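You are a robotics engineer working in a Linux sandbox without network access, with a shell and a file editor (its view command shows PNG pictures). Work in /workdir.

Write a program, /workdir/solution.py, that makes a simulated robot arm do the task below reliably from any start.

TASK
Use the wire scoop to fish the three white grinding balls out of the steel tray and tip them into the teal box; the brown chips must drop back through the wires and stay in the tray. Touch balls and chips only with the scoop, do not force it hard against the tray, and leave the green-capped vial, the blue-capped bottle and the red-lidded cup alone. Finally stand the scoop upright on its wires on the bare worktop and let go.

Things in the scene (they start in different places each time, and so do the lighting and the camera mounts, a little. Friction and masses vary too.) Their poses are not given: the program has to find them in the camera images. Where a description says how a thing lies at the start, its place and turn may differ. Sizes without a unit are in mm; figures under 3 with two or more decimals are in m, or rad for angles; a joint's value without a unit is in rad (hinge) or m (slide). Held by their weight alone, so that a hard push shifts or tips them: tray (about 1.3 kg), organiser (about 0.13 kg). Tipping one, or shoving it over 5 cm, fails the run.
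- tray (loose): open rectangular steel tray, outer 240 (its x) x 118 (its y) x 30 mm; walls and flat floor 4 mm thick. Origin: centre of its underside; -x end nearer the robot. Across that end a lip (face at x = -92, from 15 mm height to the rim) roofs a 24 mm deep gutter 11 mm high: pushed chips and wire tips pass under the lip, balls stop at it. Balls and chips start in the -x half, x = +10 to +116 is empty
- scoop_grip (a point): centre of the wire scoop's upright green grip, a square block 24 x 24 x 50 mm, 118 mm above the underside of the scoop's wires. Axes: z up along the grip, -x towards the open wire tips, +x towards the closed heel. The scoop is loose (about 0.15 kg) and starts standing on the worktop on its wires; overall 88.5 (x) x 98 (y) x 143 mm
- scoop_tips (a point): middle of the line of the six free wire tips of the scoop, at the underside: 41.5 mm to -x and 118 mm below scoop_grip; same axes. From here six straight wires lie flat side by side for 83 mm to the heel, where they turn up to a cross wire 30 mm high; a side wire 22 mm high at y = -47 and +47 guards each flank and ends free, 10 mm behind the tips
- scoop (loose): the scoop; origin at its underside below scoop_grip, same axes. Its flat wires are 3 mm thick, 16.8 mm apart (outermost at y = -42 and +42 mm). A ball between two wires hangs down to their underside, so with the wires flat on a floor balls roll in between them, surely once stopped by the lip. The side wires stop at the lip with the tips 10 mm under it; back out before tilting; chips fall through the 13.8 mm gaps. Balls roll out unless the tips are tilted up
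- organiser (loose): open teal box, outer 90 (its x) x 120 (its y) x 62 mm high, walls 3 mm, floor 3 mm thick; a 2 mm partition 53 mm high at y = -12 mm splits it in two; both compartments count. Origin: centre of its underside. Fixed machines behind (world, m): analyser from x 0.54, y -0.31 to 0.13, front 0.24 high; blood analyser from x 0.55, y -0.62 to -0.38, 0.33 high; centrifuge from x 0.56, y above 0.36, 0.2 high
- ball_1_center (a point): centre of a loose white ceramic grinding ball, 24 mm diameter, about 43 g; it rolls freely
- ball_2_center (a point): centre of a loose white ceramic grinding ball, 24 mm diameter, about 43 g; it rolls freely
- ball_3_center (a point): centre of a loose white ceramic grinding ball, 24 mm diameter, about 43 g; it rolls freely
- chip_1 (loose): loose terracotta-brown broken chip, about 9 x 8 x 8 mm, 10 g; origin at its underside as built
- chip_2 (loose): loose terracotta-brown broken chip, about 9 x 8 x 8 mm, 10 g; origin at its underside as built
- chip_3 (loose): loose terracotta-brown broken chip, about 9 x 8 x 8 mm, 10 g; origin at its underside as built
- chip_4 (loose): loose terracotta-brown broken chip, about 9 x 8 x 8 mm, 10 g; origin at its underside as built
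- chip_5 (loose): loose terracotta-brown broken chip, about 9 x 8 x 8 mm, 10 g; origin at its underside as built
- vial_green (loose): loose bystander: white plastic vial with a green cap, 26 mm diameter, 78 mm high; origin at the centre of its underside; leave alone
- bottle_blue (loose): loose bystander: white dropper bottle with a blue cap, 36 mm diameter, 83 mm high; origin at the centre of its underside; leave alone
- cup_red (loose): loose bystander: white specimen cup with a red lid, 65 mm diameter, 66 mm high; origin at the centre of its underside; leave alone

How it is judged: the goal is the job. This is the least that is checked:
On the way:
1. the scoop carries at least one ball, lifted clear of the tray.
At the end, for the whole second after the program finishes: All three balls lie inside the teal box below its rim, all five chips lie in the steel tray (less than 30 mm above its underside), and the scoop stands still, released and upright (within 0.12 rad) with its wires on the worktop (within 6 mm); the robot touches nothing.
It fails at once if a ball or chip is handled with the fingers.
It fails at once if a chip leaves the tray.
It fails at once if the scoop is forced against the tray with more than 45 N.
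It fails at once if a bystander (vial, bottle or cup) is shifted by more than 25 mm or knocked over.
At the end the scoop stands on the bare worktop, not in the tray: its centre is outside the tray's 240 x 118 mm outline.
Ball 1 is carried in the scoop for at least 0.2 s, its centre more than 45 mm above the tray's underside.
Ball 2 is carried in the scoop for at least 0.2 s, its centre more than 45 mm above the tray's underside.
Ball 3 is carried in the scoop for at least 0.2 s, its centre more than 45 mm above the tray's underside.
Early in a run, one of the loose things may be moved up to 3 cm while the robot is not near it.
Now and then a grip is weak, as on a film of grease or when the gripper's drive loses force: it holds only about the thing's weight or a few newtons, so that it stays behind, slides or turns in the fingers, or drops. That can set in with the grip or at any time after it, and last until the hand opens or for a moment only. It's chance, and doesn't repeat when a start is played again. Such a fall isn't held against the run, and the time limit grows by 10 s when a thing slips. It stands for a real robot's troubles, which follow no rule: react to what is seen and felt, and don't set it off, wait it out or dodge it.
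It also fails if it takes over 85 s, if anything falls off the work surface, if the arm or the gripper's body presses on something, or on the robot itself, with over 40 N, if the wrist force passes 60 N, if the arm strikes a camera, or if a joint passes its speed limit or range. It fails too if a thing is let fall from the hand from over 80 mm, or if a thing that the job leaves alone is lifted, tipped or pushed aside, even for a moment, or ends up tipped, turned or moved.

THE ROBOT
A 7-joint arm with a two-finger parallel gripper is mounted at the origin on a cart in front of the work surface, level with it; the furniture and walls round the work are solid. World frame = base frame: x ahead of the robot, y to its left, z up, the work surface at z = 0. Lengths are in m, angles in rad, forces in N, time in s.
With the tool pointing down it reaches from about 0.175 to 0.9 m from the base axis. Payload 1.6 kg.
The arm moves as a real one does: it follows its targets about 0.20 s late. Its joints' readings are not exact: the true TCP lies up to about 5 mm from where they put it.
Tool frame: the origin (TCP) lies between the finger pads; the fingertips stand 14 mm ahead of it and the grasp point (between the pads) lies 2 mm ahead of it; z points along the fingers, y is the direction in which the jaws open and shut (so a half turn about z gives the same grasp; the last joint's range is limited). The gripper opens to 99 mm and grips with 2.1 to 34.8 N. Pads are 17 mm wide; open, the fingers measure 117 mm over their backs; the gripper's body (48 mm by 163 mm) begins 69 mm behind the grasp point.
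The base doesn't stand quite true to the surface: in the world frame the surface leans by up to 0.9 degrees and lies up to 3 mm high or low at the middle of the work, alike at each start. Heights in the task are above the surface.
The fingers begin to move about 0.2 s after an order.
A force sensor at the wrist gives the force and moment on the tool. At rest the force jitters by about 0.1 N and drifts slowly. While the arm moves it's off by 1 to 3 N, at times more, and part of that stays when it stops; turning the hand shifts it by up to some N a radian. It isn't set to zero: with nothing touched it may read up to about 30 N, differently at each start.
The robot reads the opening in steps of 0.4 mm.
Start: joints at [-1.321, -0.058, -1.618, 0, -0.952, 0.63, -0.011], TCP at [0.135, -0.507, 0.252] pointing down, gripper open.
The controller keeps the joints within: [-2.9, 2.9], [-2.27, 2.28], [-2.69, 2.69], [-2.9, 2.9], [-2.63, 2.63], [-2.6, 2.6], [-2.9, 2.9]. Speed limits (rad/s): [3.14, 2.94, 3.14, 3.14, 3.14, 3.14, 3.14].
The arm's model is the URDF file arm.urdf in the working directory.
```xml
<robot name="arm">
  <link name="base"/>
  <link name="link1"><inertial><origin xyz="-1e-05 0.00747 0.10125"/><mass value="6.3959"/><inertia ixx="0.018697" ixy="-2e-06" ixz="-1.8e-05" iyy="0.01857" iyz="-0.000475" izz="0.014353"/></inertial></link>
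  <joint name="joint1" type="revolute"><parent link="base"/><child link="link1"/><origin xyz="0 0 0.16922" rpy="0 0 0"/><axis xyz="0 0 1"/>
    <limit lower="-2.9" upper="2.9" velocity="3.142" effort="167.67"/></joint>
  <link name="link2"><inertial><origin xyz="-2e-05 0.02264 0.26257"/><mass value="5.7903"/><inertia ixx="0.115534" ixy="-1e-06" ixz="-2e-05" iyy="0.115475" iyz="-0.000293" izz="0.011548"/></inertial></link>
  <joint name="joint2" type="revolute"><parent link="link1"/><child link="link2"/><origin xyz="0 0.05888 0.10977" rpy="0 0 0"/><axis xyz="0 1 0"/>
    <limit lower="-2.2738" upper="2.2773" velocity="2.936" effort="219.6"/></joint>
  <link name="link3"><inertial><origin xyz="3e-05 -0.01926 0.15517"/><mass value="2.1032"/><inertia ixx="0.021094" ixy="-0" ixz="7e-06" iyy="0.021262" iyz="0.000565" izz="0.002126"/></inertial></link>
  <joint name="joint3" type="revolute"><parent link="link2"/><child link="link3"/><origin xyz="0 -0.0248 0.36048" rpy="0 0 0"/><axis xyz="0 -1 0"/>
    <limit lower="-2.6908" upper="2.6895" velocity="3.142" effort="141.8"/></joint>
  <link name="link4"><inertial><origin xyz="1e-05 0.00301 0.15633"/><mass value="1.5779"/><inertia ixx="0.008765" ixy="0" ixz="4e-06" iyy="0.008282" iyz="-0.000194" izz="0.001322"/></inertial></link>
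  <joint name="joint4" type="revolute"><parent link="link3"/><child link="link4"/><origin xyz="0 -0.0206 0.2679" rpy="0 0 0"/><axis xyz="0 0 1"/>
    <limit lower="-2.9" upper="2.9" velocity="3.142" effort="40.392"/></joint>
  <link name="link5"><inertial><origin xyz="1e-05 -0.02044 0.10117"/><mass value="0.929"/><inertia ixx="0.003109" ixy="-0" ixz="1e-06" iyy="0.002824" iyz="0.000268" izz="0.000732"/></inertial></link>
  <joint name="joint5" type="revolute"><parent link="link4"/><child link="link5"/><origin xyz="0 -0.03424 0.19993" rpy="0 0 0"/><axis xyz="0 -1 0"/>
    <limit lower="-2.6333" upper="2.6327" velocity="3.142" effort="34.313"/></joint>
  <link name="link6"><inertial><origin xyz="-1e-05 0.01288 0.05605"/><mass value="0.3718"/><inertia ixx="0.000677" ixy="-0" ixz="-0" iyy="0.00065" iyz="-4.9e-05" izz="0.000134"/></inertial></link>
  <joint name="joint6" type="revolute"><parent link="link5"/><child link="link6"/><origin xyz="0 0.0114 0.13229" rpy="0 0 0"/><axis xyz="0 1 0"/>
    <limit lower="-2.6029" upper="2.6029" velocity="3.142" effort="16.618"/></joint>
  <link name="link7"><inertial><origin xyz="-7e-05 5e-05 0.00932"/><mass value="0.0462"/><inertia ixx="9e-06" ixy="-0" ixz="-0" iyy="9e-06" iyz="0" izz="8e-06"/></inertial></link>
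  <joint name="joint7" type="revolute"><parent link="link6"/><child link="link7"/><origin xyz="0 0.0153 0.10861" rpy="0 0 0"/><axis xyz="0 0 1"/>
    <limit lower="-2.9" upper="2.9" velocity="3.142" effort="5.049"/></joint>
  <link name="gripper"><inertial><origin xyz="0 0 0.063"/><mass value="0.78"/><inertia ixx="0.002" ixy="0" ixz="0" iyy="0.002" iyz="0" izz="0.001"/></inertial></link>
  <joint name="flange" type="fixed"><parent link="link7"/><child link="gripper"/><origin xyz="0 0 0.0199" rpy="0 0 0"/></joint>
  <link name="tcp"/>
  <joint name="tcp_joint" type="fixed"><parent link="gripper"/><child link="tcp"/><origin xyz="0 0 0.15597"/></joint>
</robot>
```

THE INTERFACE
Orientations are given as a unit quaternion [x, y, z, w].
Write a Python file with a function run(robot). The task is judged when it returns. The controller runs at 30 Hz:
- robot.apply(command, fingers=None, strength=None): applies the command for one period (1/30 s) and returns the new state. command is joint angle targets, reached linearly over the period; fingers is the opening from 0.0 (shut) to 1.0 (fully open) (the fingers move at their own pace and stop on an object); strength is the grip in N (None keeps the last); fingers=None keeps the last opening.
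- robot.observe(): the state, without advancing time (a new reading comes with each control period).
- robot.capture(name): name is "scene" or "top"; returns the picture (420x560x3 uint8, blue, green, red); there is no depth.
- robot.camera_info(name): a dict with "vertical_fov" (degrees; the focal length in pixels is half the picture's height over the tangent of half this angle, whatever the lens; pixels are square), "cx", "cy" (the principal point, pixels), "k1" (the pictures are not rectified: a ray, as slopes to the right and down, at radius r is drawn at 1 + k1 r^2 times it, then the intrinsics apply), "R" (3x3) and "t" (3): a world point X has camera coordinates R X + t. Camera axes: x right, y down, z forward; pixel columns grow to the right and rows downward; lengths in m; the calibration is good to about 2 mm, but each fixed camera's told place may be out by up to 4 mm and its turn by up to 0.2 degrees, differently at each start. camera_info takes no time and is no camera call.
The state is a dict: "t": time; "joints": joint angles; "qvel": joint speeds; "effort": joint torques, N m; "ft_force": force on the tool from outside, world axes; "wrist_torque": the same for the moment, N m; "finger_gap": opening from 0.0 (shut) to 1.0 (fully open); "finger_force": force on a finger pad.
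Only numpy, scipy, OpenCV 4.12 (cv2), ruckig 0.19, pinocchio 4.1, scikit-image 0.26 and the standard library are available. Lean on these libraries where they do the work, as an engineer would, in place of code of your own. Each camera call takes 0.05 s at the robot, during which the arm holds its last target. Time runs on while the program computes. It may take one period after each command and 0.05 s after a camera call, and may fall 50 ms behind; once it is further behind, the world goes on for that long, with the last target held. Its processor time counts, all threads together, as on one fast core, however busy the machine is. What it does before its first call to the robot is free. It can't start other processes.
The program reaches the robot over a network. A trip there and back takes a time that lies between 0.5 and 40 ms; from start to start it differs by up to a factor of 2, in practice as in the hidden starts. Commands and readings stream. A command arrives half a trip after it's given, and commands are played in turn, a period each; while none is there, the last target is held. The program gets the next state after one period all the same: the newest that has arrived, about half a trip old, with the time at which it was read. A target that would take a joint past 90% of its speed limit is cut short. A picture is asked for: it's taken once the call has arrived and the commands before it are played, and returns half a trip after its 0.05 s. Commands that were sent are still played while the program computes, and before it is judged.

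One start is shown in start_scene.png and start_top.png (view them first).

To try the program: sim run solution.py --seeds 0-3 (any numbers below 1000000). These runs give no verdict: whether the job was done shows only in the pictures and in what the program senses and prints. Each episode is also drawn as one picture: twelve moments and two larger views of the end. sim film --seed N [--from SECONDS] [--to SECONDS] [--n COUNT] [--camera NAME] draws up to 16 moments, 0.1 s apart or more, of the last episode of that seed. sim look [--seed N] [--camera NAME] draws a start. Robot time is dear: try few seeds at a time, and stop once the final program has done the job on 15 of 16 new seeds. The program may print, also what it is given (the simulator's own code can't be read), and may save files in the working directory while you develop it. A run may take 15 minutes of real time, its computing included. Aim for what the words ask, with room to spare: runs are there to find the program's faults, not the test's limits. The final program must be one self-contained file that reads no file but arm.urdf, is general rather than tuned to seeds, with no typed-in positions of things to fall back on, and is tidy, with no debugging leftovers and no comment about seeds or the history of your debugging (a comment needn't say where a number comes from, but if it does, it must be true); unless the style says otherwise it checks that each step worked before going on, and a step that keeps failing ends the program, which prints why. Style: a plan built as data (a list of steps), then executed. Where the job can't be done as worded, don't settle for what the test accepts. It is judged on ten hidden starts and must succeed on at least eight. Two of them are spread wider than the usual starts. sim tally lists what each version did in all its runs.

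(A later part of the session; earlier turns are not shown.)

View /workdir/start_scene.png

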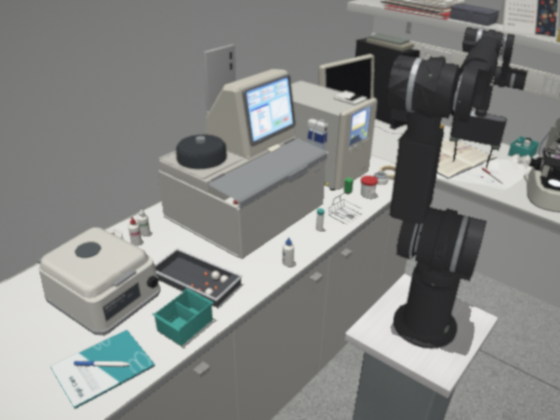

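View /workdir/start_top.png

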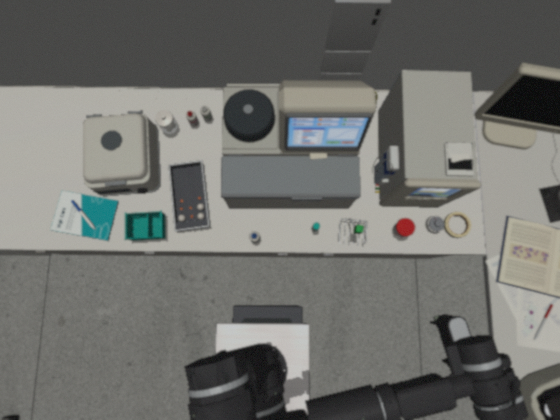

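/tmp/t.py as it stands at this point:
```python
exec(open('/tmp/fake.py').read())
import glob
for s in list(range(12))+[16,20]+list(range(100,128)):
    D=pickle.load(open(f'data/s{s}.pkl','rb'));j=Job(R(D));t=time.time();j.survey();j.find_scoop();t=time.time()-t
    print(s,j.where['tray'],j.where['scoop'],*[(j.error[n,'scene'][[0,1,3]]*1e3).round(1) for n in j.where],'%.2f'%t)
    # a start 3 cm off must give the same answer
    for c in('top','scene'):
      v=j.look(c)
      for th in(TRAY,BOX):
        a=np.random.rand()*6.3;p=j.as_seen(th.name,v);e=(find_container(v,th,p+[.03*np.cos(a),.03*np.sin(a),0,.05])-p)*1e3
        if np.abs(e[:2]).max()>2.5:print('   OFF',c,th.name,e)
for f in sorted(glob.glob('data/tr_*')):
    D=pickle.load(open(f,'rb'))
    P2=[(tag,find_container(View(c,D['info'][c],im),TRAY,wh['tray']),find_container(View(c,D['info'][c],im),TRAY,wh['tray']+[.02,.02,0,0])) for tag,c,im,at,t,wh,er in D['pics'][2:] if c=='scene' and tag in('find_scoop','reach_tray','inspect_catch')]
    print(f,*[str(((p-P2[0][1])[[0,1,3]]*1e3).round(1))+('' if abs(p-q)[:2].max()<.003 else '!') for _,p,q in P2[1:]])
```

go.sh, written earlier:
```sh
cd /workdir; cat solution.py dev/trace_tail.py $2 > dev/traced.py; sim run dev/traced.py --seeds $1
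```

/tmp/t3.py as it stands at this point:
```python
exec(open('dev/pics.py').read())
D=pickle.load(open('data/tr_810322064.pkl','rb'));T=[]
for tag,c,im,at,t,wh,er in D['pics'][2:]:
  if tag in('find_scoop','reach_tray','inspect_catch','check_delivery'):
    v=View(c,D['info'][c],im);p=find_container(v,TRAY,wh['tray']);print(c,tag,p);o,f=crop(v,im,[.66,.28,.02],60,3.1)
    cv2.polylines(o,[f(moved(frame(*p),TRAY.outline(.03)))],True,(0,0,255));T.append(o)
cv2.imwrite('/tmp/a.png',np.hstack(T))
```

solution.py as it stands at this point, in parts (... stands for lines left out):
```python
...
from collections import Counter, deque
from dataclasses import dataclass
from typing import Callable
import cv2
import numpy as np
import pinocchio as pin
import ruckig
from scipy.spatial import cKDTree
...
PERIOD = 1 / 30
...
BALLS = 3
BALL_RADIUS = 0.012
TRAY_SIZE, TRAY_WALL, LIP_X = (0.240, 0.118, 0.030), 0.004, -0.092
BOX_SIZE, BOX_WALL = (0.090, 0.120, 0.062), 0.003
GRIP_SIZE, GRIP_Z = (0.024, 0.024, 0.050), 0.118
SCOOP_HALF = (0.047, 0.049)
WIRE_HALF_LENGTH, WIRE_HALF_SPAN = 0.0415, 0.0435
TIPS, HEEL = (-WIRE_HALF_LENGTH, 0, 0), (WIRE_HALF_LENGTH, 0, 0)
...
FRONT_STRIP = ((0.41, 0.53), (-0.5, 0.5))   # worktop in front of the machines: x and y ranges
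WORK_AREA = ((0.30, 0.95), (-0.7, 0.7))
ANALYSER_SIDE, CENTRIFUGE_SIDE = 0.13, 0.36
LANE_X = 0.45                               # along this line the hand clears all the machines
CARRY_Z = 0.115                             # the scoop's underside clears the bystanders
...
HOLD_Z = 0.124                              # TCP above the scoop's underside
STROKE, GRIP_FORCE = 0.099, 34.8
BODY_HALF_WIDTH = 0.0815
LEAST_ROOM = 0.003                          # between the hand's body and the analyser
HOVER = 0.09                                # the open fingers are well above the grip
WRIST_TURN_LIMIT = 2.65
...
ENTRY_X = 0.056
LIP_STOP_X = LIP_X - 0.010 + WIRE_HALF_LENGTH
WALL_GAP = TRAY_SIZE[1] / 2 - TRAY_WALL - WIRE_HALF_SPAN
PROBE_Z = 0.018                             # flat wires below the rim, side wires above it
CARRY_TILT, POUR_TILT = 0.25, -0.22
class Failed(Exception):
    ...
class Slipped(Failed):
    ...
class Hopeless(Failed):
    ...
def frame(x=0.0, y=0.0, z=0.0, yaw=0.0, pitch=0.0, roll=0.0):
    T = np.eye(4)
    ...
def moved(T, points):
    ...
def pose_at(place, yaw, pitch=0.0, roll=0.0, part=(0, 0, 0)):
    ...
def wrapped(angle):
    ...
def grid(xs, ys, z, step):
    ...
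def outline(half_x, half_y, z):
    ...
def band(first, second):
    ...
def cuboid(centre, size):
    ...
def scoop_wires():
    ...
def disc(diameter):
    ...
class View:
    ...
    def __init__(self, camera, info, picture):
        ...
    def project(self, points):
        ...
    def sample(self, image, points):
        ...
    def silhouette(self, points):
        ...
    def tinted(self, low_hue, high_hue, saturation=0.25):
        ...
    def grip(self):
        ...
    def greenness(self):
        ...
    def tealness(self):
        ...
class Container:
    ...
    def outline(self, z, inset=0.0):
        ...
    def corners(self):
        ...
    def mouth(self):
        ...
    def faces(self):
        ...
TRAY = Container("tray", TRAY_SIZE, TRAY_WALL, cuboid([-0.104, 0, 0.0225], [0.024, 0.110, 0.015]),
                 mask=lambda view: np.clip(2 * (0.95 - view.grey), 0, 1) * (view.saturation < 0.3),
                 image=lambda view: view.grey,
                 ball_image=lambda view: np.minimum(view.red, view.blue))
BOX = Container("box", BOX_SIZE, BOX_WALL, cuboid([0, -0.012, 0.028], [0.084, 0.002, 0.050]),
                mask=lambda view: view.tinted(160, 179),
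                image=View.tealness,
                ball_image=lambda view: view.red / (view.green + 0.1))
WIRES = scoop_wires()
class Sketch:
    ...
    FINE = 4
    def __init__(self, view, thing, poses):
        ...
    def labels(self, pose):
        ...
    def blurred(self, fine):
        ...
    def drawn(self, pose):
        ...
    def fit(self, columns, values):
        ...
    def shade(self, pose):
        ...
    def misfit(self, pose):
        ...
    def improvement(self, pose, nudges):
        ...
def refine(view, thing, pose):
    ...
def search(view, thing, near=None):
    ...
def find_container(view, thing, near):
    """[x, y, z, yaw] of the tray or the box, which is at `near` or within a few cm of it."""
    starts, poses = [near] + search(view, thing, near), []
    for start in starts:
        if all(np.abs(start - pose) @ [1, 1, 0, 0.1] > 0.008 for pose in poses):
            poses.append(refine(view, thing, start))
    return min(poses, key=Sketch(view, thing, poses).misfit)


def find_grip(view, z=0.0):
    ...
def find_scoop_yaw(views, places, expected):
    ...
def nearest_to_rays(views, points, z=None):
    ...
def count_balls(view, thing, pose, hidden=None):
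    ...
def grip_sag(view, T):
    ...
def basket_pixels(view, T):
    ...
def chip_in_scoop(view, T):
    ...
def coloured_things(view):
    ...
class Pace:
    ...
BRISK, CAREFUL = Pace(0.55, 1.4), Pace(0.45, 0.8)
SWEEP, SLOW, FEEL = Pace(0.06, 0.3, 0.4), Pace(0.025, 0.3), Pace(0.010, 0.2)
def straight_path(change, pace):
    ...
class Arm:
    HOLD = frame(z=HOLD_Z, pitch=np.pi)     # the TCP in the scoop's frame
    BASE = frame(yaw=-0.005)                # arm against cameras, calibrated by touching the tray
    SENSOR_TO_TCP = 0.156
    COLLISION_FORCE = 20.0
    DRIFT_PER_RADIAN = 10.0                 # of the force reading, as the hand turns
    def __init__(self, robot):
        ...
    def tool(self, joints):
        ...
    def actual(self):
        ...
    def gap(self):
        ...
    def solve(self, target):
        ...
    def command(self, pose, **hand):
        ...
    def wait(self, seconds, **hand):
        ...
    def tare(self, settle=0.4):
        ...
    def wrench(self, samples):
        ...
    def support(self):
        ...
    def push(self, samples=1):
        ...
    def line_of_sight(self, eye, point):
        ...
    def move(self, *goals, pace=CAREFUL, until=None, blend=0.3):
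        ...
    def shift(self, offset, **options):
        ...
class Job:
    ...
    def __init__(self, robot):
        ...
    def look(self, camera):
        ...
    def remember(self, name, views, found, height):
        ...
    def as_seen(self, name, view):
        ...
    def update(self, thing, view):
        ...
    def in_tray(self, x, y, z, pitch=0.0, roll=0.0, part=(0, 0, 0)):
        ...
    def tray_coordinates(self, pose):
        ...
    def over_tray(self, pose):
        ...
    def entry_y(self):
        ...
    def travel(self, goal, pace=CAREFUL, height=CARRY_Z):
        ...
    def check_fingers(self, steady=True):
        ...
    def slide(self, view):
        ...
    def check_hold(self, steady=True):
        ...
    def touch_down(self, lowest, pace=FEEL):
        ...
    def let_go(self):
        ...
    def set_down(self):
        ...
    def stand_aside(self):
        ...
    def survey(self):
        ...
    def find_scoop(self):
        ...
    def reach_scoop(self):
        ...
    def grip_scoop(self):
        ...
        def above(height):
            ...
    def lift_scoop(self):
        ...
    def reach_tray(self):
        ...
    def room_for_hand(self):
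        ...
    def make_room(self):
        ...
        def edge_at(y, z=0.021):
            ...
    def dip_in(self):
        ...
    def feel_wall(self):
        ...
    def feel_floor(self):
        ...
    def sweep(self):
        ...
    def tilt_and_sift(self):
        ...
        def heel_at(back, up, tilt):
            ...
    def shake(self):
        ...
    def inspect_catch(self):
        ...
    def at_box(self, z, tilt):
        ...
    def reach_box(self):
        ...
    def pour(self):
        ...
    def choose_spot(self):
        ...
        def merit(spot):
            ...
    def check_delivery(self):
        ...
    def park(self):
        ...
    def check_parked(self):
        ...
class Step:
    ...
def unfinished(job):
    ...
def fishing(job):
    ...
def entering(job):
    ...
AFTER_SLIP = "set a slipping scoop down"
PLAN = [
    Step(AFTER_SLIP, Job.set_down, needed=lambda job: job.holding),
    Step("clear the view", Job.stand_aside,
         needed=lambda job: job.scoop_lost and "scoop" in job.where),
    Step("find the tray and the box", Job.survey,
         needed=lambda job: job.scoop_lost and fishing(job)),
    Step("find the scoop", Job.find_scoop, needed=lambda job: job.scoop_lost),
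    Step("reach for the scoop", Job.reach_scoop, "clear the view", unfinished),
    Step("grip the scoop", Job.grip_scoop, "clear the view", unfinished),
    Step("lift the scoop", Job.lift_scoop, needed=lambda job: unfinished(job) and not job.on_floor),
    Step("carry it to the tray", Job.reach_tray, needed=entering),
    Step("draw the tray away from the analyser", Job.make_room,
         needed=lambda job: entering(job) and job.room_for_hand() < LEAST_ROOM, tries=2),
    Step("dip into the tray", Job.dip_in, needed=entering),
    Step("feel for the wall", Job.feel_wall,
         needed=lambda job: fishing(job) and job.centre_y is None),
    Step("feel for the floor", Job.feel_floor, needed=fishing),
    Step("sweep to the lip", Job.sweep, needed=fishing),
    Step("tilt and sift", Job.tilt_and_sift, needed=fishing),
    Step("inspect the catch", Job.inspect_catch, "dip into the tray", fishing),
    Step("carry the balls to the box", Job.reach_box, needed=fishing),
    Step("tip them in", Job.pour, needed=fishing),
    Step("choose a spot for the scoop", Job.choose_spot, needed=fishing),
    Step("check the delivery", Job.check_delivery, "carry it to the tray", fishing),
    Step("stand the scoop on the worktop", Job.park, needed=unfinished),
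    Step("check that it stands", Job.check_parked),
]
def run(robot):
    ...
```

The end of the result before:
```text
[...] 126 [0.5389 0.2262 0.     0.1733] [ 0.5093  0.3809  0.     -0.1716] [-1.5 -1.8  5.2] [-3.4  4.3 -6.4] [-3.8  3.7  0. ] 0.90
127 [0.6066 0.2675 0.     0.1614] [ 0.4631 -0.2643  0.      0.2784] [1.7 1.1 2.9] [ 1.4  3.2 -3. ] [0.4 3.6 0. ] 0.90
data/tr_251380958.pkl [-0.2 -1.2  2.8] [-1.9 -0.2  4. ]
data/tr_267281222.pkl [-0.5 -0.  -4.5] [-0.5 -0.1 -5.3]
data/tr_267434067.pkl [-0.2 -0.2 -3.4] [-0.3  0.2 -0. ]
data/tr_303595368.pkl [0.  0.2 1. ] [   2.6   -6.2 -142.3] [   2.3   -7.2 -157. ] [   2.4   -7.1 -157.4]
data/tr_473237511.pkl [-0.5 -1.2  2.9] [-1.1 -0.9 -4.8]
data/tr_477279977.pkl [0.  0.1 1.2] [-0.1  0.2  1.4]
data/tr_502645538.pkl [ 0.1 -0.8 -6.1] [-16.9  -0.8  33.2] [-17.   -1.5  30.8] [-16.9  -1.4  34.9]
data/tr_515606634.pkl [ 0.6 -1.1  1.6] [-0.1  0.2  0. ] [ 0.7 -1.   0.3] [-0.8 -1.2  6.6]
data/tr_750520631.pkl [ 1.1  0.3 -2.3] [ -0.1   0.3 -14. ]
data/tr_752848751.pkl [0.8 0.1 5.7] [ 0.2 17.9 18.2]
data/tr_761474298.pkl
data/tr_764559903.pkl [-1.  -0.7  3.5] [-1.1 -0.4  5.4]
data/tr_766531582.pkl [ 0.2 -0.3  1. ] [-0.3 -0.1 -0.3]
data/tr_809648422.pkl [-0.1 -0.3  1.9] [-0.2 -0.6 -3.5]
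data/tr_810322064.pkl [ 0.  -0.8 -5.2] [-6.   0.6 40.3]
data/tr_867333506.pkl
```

```bash
cd /workdir; sed -i 's/@ \[1, 1, 0, 0.1\] > 0.008/@ [1, 1, 0, 0.05] > 0.003/' solution.py; python3 /tmp/t.py | grep -E 'OFF|^20 |^117|^0 |!'; bash dev/go.sh 16,20,106,113
```

```text
0 [ 0.5569  0.2383  0.     -0.0009] [ 0.4491 -0.2666  0.     -0.1116] [ 5.8 -1.4  4.9] [ 4.3  0.5 -4. ] [ 5.7 -1.8  0. ] 0.96
   OFF top box [ 3.3371 -7.0906  0.      6.0016]
   OFF top box [-0.3412 -2.9726  0.      1.4383]
20 [0.5381 0.2281 0.     0.0933] [ 0.4743 -0.3907  0.      0.0984] [4.  2.5 6.5] [-5.2  5.6 -0.8] [-3.2  5.8  0. ] 1.14
117 [0.6666 0.2557 0.     0.0596] [0.46   0.3915 0.     0.0684] [1.6 5.5 3.8] [  0.5  -0.1 -11.9] [1.7 3.  0. ] 1.06
   OFF top tray [4.5392 0.2888 0.     0.5954]
seed 16: ran (61.2 s, 2.7 s of it while the program computed)
  peaks (forces smoothed over 0.04 s; joint_speed as a share of its limit): {'wrist_N': 10.49, 'joint_speed': 0.53}
  printed:
    10.1 s, grip the scoop: the fingers did not close on the grip's flats
    Done: 3 balls seen in the box, scoop parked, 59.8 s.
    data/tr_381404794.pkl | survey@0.0 | find_scoop@0.0 | reach_scoop@0.0 | grip_scoop@3.4 | stand_aside@10.1 | survey@12.0 | find_scoop@12.0 | reach_scoop@12.0 | grip_scoop@15.2 sag=0 | lift_scoop@18.7 sag=1 | reach_tray@19.8 sag=-2 | dip_in@24.0 | feel_wall@26.7 centre_y=1.5 | feel_floor@28.3 floor_z=5.9 | sweep@31.0 lip_x=-58.8 | tilt_and_sift@36.8 | inspect_catch@40.6 sag=-1 | reach_box@41.8 sag=-4 | pour@45.7 | choose_spot@51.0 | check_delivery@51.0 | park@53.9 sag=1 | check_parked@59.5
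    {'tray': [0.536, 0.259, 0.0, 0.059], 'box': [0.479, 0.429, 0.0, 0.048], 'scoop': [0.48, -0.311, 0.0, -0.013]}
seed 20: ran (14.83 s, 1.97 s of it while the program computed)
  peaks (forces smoothed over 0.04 s; joint_speed as a share of its limit): {'wrist_N': 1.19, 'joint_speed': 0.34}
  printed:
    10.2 s, grip the scoop: the fingers did not close on the grip's flats
    12.1 s, find the scoop: the scoop's grip is not to be seen
    12.1 s, find the scoop: the scoop's grip is not to be seen
    12.1 s, find the scoop: the scoop's grip is not to be seen
    Stopped: could not find the scoop.
    data/tr_316060869.pkl | survey@0.0 | find_scoop@0.0 | reach_scoop@0.0 | grip_scoop@3.5 | stand_aside@10.2 | survey@12.1 | find_scoop@12.1 | find_scoop@12.1 | find_scoop@12.1
    {'tray': [0.534, 0.232, 0.0, 0.105], 'box': [0.473, 0.405, 0.0, -0.122], 'scoop': [0.474, -0.391, 0.0, 0.158]}
seed 106: ran (56.23 s, 1.93 s of it while the program computed)
  peaks (forces smoothed over 0.04 s; joint_speed as a share of its limit): {'wrist_N': 11.0, 'joint_speed': 0.56}
  printed:
    Done: 3 balls seen in the box, scoop parked, 54.8 s.
    data/tr_353771718.pkl | survey@0.0 | find_scoop@0.0 | reach_scoop@0.0 | grip_scoop@3.3 sag=-7 | lift_scoop@6.8 sag=-8 | reach_tray@7.9 sag=-8 | make_room@12.1 sag=-10 | dip_in@19.5 | feel_wall@22.6 centre_y=2.2 | feel_floor@24.6 floor_z=6.0 | sweep@27.3 lip_x=-60.7 | tilt_and_sift@31.7 | inspect_catch@35.5 sag=-7 | reach_box@36.7 sag=-12 | pour@40.7 | choose_spot@46.0 | check_delivery@46.0 | park@49.0 sag=-8 | check_parked@54.5
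    {'tray': [0.543, 0.225, 0.0, 0.117], 'box': [0.493, 0.355, 0.0, 0.118], 'scoop': [0.467, -0.369, 0.0, -0.202]}
seed 113: ran (56.66 s, 1.85 s of it while the program computed)
  peaks (forces smoothed over 0.04 s; joint_speed as a share of its limit): {'wrist_N': 9.79, 'joint_speed': 0.53}
  printed:
    Done: 3 balls seen in the box, scoop parked, 55.2 s.
    data/tr_351570662.pkl | survey@0.0 | find_scoop@0.0 | reach_scoop@0.0 | grip_scoop@3.5 sag=-8 | lift_scoop@7.0 sag=-7 | reach_tray@8.1 sag=-6 | make_room@12.3 sag=-7 | dip_in@19.3 | feel_wall@22.4 centre_y=2.6 | feel_floor@24.4 floor_z=5.8 | sweep@27.2 lip_x=-59.4 | tilt_and_sift@31.4 | inspect_catch@35.3 sag=-6 | reach_box@36.4 sag=-17 | pour@40.7 | choose_spot@46.0 | check_delivery@46.0 | park@49.4 sag=-6 | check_parked@54.9
    {'tray': [0.537, 0.227, 0.0, 0.139], 'box': [0.535, 0.434, 0.0, 0.017], 'scoop': [0.48, -0.351, 0.0, 0.158]}
seed 16 drawn, picture: /workdir/pics/film_64_16.png
seed 20 drawn, picture: /workdir/pics/film_64_20.png
seed 106 drawn, picture: /workdir/pics/film_64_106.png
seed 113 drawn, picture: /workdir/pics/film_64_113.png
4 run
```

```bash
cd /workdir; python3 - <<'E'
import pickle,numpy as np
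for f in('381404794','316060869','353771718'):
    L=pickle.load(open(f'data/tr_{f}.pkl','rb'))['log']
    print(f,[(round(l['t'],1),round(l['finger_gap']*99,1),round(l['finger_force'])) for l in L if l['tag']=='grip_scoop' and l['t']<10][45::3])
E
cat > /tmp/t3.py <<'E'
exec(open('dev/pics.py').read())
S=[('find_scoop','scene','scoop'),('find_scoop','top','scoop'),('reach_scoop','scene','hand'),('grip_scoop','scene','hand')]
D=pickle.load(open('data/tr_316060869.pkl','rb'));print(D['pics'][5][5])
cv2.imwrite('/tmp/a.png',np.vstack([show(f'data/tr_{f}.pkl',S,0) for f in('381404794','316060869')]))
E
python3 /tmp/t3.py
```

View /tmp/a.png

```text
381404794 [(5.0, 98.9, 0), (5.1, 98.9, 0), (5.2, 98.9, 0), (5.3, 98.9, 0), (5.4, 98.9, 0), (5.5, 98.9, 0), (5.6, 98.9, 0), (5.7, 98.9, 0), (5.8, 98.9, 0), (5.9, 98.9, 0), (6.0, 98.9, 0), (6.1, 98.9, 0), (6.2, 98.9, 0), (6.3, 93.0, 0), (6.4, 69.9, 0), (6.5, 43.6, 0), (6.6, 25.9, 28), (6.7, 25.5, 33), (6.8, 24.3, 34), (6.9, 3.5, 0), (7.0, 0.4, 0), (7.1, 0.4, 0), (7.2, 13.3, 0), (7.3, 36.9, 0), (7.4, 43.6, 0), (7.5, 44.4, 0), (7.6, 44.4, 0), (7.7, 51.8, 0), (7.8, 44.7, 0), (7.9, 33.0, 0), (8.0, 20.8, 0), (8.1, 5.1, 0), (8.2, 0.8, 0), (8.3, 0.4, 0), (8.4, 0.4, 0), (8.5, 1.6, 0), (8.6, 21.2, 0), (8.7, 40.8, 0), (8.8, 44.0, 0), (8.9, 44.4, 0), (9.0, 45.5, 0), (9.1, 65.2, 0), (9.2, 90.3, 0), (9.3, 98.1, 0), (9.4, 98.9, 0), (9.5, 98.9, 0), (9.6, 98.9, 0), (9.7, 98.9, 0), (9.8, 98.9, 0), (9.9, 98.9, 0)]
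316060869 [(5.2, 98.9, 0), (5.2, 98.9, 0), (5.3, 98.9, 0), (5.5, 98.9, 0), (5.5, 98.9, 0), (5.7, 98.9, 0), (5.8, 98.9, 0), (5.8, 98.9, 0), (6.0, 98.9, 0), (6.0, 98.9, 0), (6.2, 98.9, 0), (6.2, 98.9, 0), (6.3, 98.9, 0), (6.5, 93.0, 0), (6.5, 69.9, 0), (6.7, 43.6, 0), (6.8, 25.9, 0), (6.8, 10.6, 1), (7.0, 1.2, 4), (7.0, 0.4, 0), (7.2, 0.4, 0), (7.2, 0.4, 0), (7.3, 13.3, 0), (7.5, 36.9, 0), (7.5, 43.6, 0), (7.7, 44.4, 0), (7.8, 44.4, 0), (7.8, 51.8, 0), (8.0, 44.7, 0), (8.1, 33.0, 0), (8.2, 20.8, 0), (8.2, 5.1, 0), (8.3, 0.8, 0), (8.4, 0.4, 0), (8.6, 0.4, 0), (8.7, 1.6, 0), (8.8, 21.2, 0), (8.8, 40.8, 0), (8.9, 44.0, 0), (9.1, 44.4, 0), (9.2, 45.5, 0), (9.2, 65.2, 0), (9.3, 90.3, 0), (9.4, 98.1, 0), (9.6, 98.9, 0), (9.7, 98.9, 0), (9.8, 98.9, 0), (9.8, 98.9, 0), (9.9, 98.9, 0)]
353771718 [(4.9, 98.9, 0), (5.0, 98.9, 0), (5.1, 98.9, 0), (5.2, 98.9, 0), (5.3, 98.9, 0), (5.4, 98.9, 0), (5.5, 98.9, 0), (5.6, 98.9, 0), (5.7, 98.9, 0), (5.8, 98.9, 0), (5.9, 98.9, 0), (6.0, 98.9, 0), (6.1, 98.9, 0), (6.2, 93.0, 0), (6.3, 69.9, 0), (6.4, 43.6, 0), (6.5, 25.9, 0), (6.6, 23.9, 35), (6.7, 23.9, 35), (6.8, 23.9, 35)]
{'tray': array([0.5381, 0.2281, 0.    , 0.0933]), 'box': array([ 0.472 ,  0.4051,  0.    , -0.1204]), 'scoop': array([ 0.4744, -0.3915,  0.    ,  0.1584])}
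```

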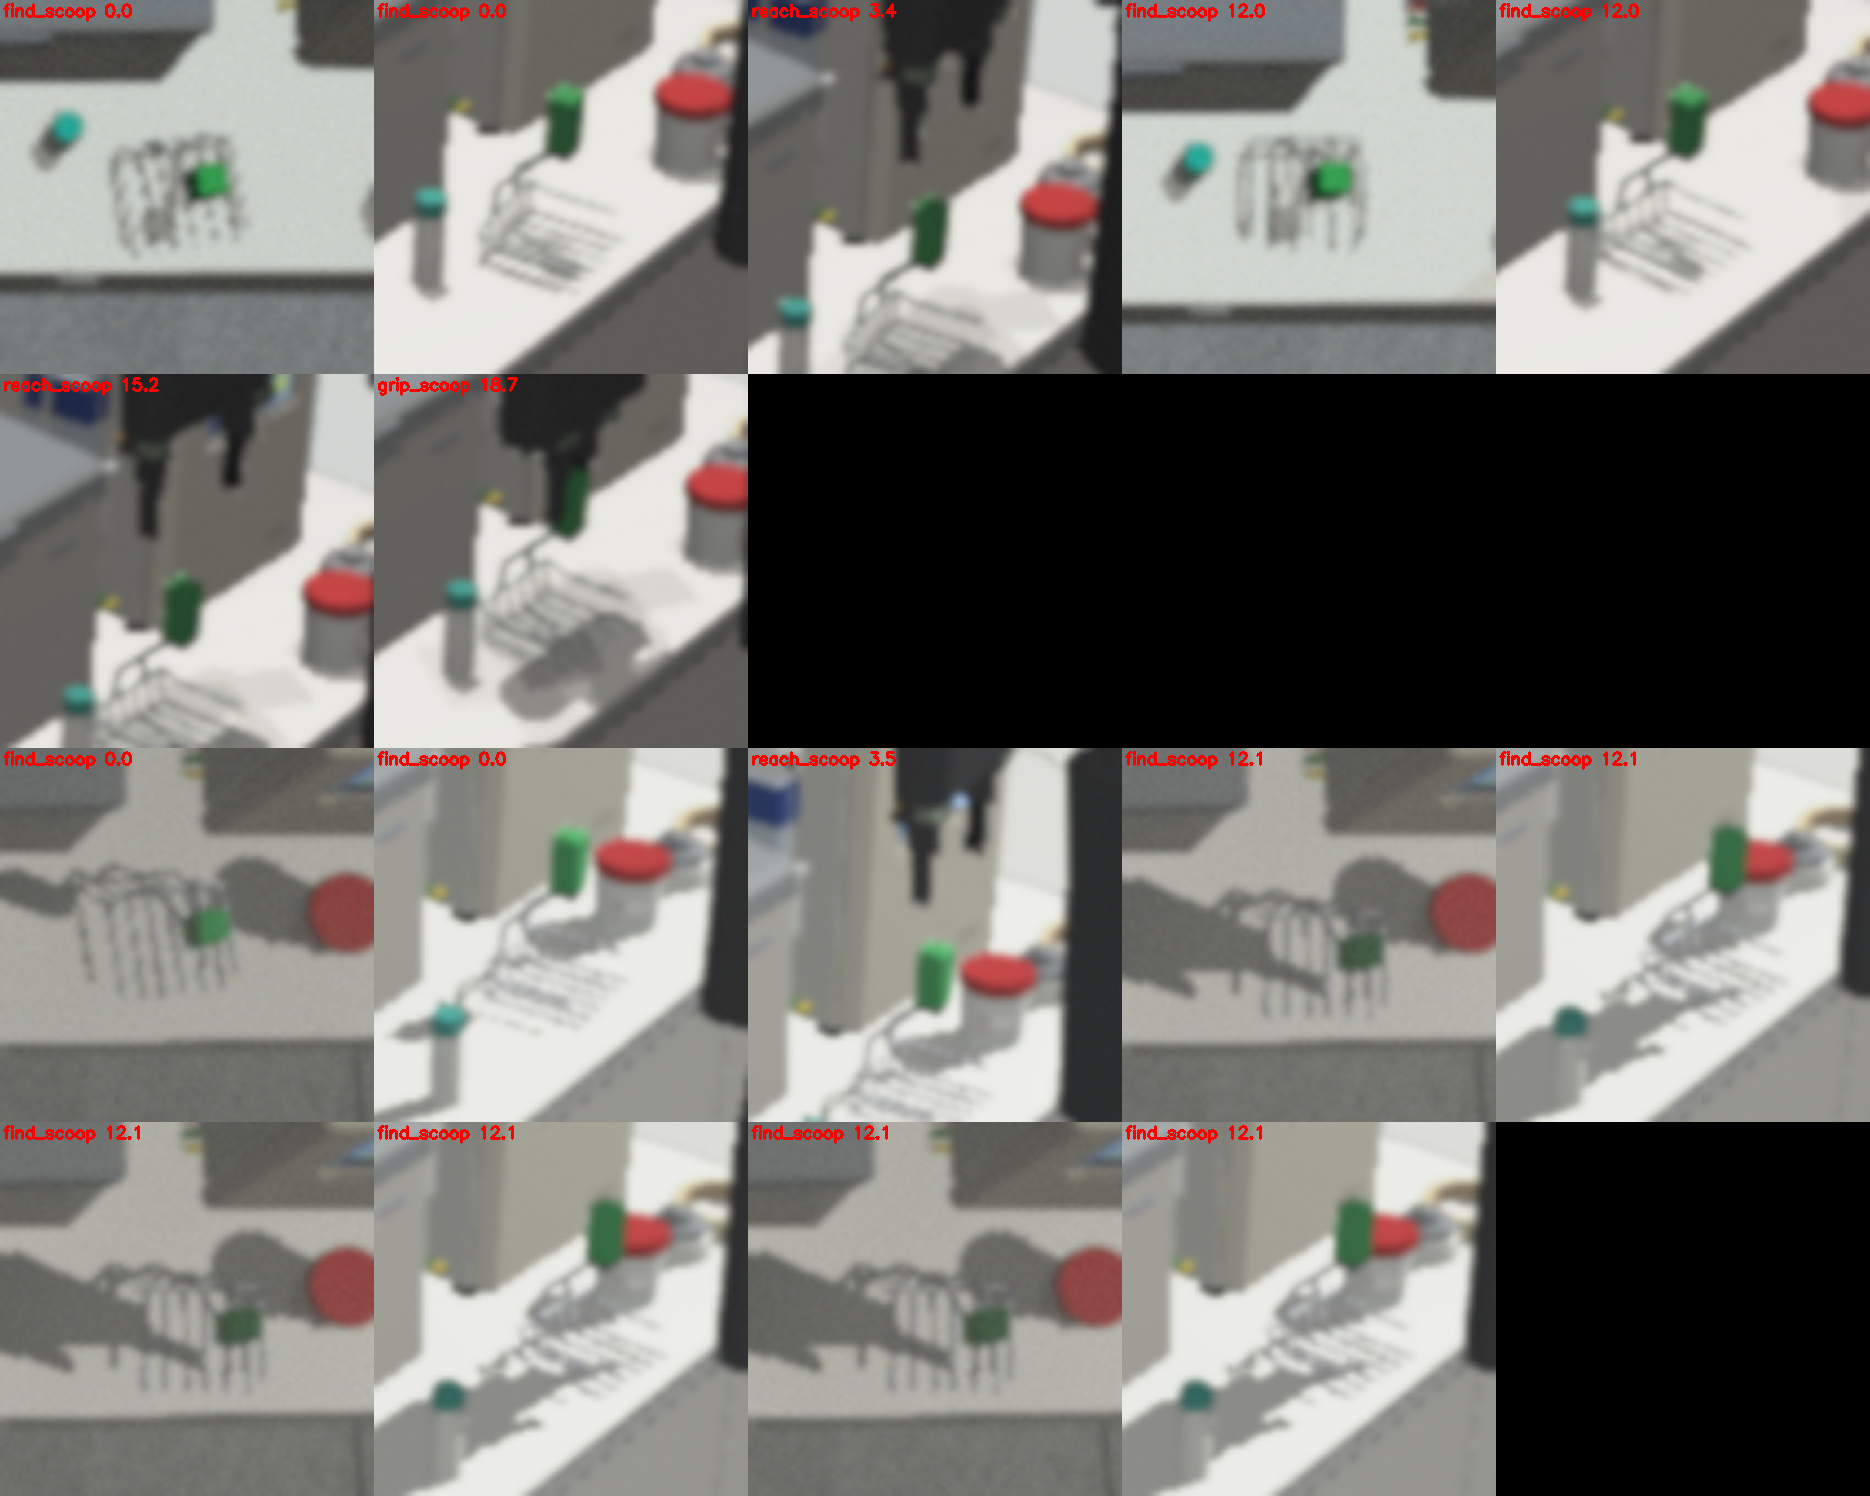

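```bash
cd /workdir; python3 - <<'E'
import pickle,numpy as np,glob,os
np.set_printoptions(precision=3,suppress=True,linewidth=220)
for f in sorted(glob.glob('data/tr_*'),key=os.path.getmtime):
    L=pickle.load(open(f,'rb'))['log'];G=[l for l in L if l['tag']=='grip_scoop']
    if len(G)<10:continue
    g=np.array([l['finger_gap']*99 for l in G]);i=np.argmax(g<g[0]-1);k=np.argmax(g<27)
    M=np.array([l['wrist_torque']@l['at'][:3,:3] for l in G]);M-=M[i-2:i+1].mean(0)
    print(f[8:17],G[i]['cmd'][[0,1,3]],' '.join('%d:%+.0f'%(g[j],M[j,0]/.156*10) for j in range(i,k+3)))
E
sim film --seed 20 --from 6.3 --to 7.3 --n 9 --camera scene
```

```text
251380958 [ 0.495  0.445 -0.343] 69:+0 63:+0 55:+0 47:+0 38:-0 29:+1 23:-20 23:-1 23:-1
267281222 [ 0.46  -0.406 -0.202] 68:+0 61:-0 53:+0 45:+0 36:-0 27:-0 23:+1 23:+0 23:+1
267434067 [ 0.447 -0.267 -0.103] 72:+0 66:+0 59:+0 51:+0 42:+1 34:+11 25:+4 23:+3 23:-0
303595368 [ 0.453 -0.286  0.108] 72:+0 66:+0 59:+0 51:+1 42:+0 34:+27 25:-36 25:+5 25:+0
473237511 [ 0.495  0.445 -0.322] 71:-0 66:-0 62:+0 56:-0 51:-0 46:-1 41:+0 35:+0 30:+0 25:+13 23:+0 23:+1
477279977 [ 0.453 -0.286 -0.112] 72:-0 69:-0 64:+1 59:-0 54:-0 49:+0 43:+0 38:-0 32:-0 27:-0 23:-11 23:+2 23:-1
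502645538 [0.473 0.416 0.218] 72:+0 69:-0 64:+0 59:-0 54:-0 49:-1 43:-0 38:-0 32:+7 27:+2 23:-7 23:-2 23:-2
515606634 [ 0.456 -0.4    0.218] 73:-0 69:-1 65:-0 60:-1 55:+0 50:-0 45:+0 39:-0 34:-0 29:+14 23:-9 23:+3 23:-1
750520631 [ 0.465 -0.286  0.338] 73:-0 69:-1 65:-0 60:+1 55:-0 50:-0 45:-1 39:+0 34:-11 29:-5 23:+7 23:-3 23:-2
752848751 [0.461 0.414 0.188] 73:+0 69:+0 65:-0 60:+0 55:-0 50:-1 45:+0 39:+0 34:-0 29:+1 23:-4 23:-2 23:-2
764559903 [ 0.451  0.311 -0.262] 73:+0 69:-0 65:-1 60:-0 55:-1 50:-1 45:-1 39:+0 34:-0 29:-1 23:+10 23:+2 23:+3
766531582 [ 0.46  -0.353  0.008] 73:-0 69:-1 65:-0 60:+0 55:-0 50:+0 45:-1 39:+0 34:-1 29:-1 23:-0 23:+1 23:+0
809648422 [ 0.462 -0.289  0.278] 71:+1 66:+0 62:+0 56:-0 51:+0 46:+0 41:+0 35:+1 30:+9 25:+3 23:+5 23:-1
810322064 [ 0.487  0.436 -0.322] 71:+0 66:-1 62:-0 56:-0 51:+0 46:+0 41:-1 35:+0 30:+1 25:-3 23:-1 23:+1
316060869 [ 0.474 -0.391  0.158] 93:+0 86:-0 78:-0 69:-0 61:-0 52:+0 43:+0 36:+0 30:+10 25:+8 21:+11 16:+12
351570662 [ 0.48  -0.351  0.158] 93:-0 86:-1 78:-0 69:-0 61:-0 52:-0 43:-1 36:-0 30:+1 25:+6 23:-1 23:-1
353771718 [ 0.467 -0.369 -0.202] 93:-0 86:-0 78:+0 69:+0 61:+0 52:+0 43:-0 36:+0 30:+1 25:+2 23:-0 23:+1
381404794 [ 0.455 -0.316  0.158] 93:-1 86:+4 78:+5 69:+5 61:+4 52:+3 43:+3 36:+8 30:+9 25:-5 25:+1 25:+0
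picture: /workdir/pics/part_1_20.png
```

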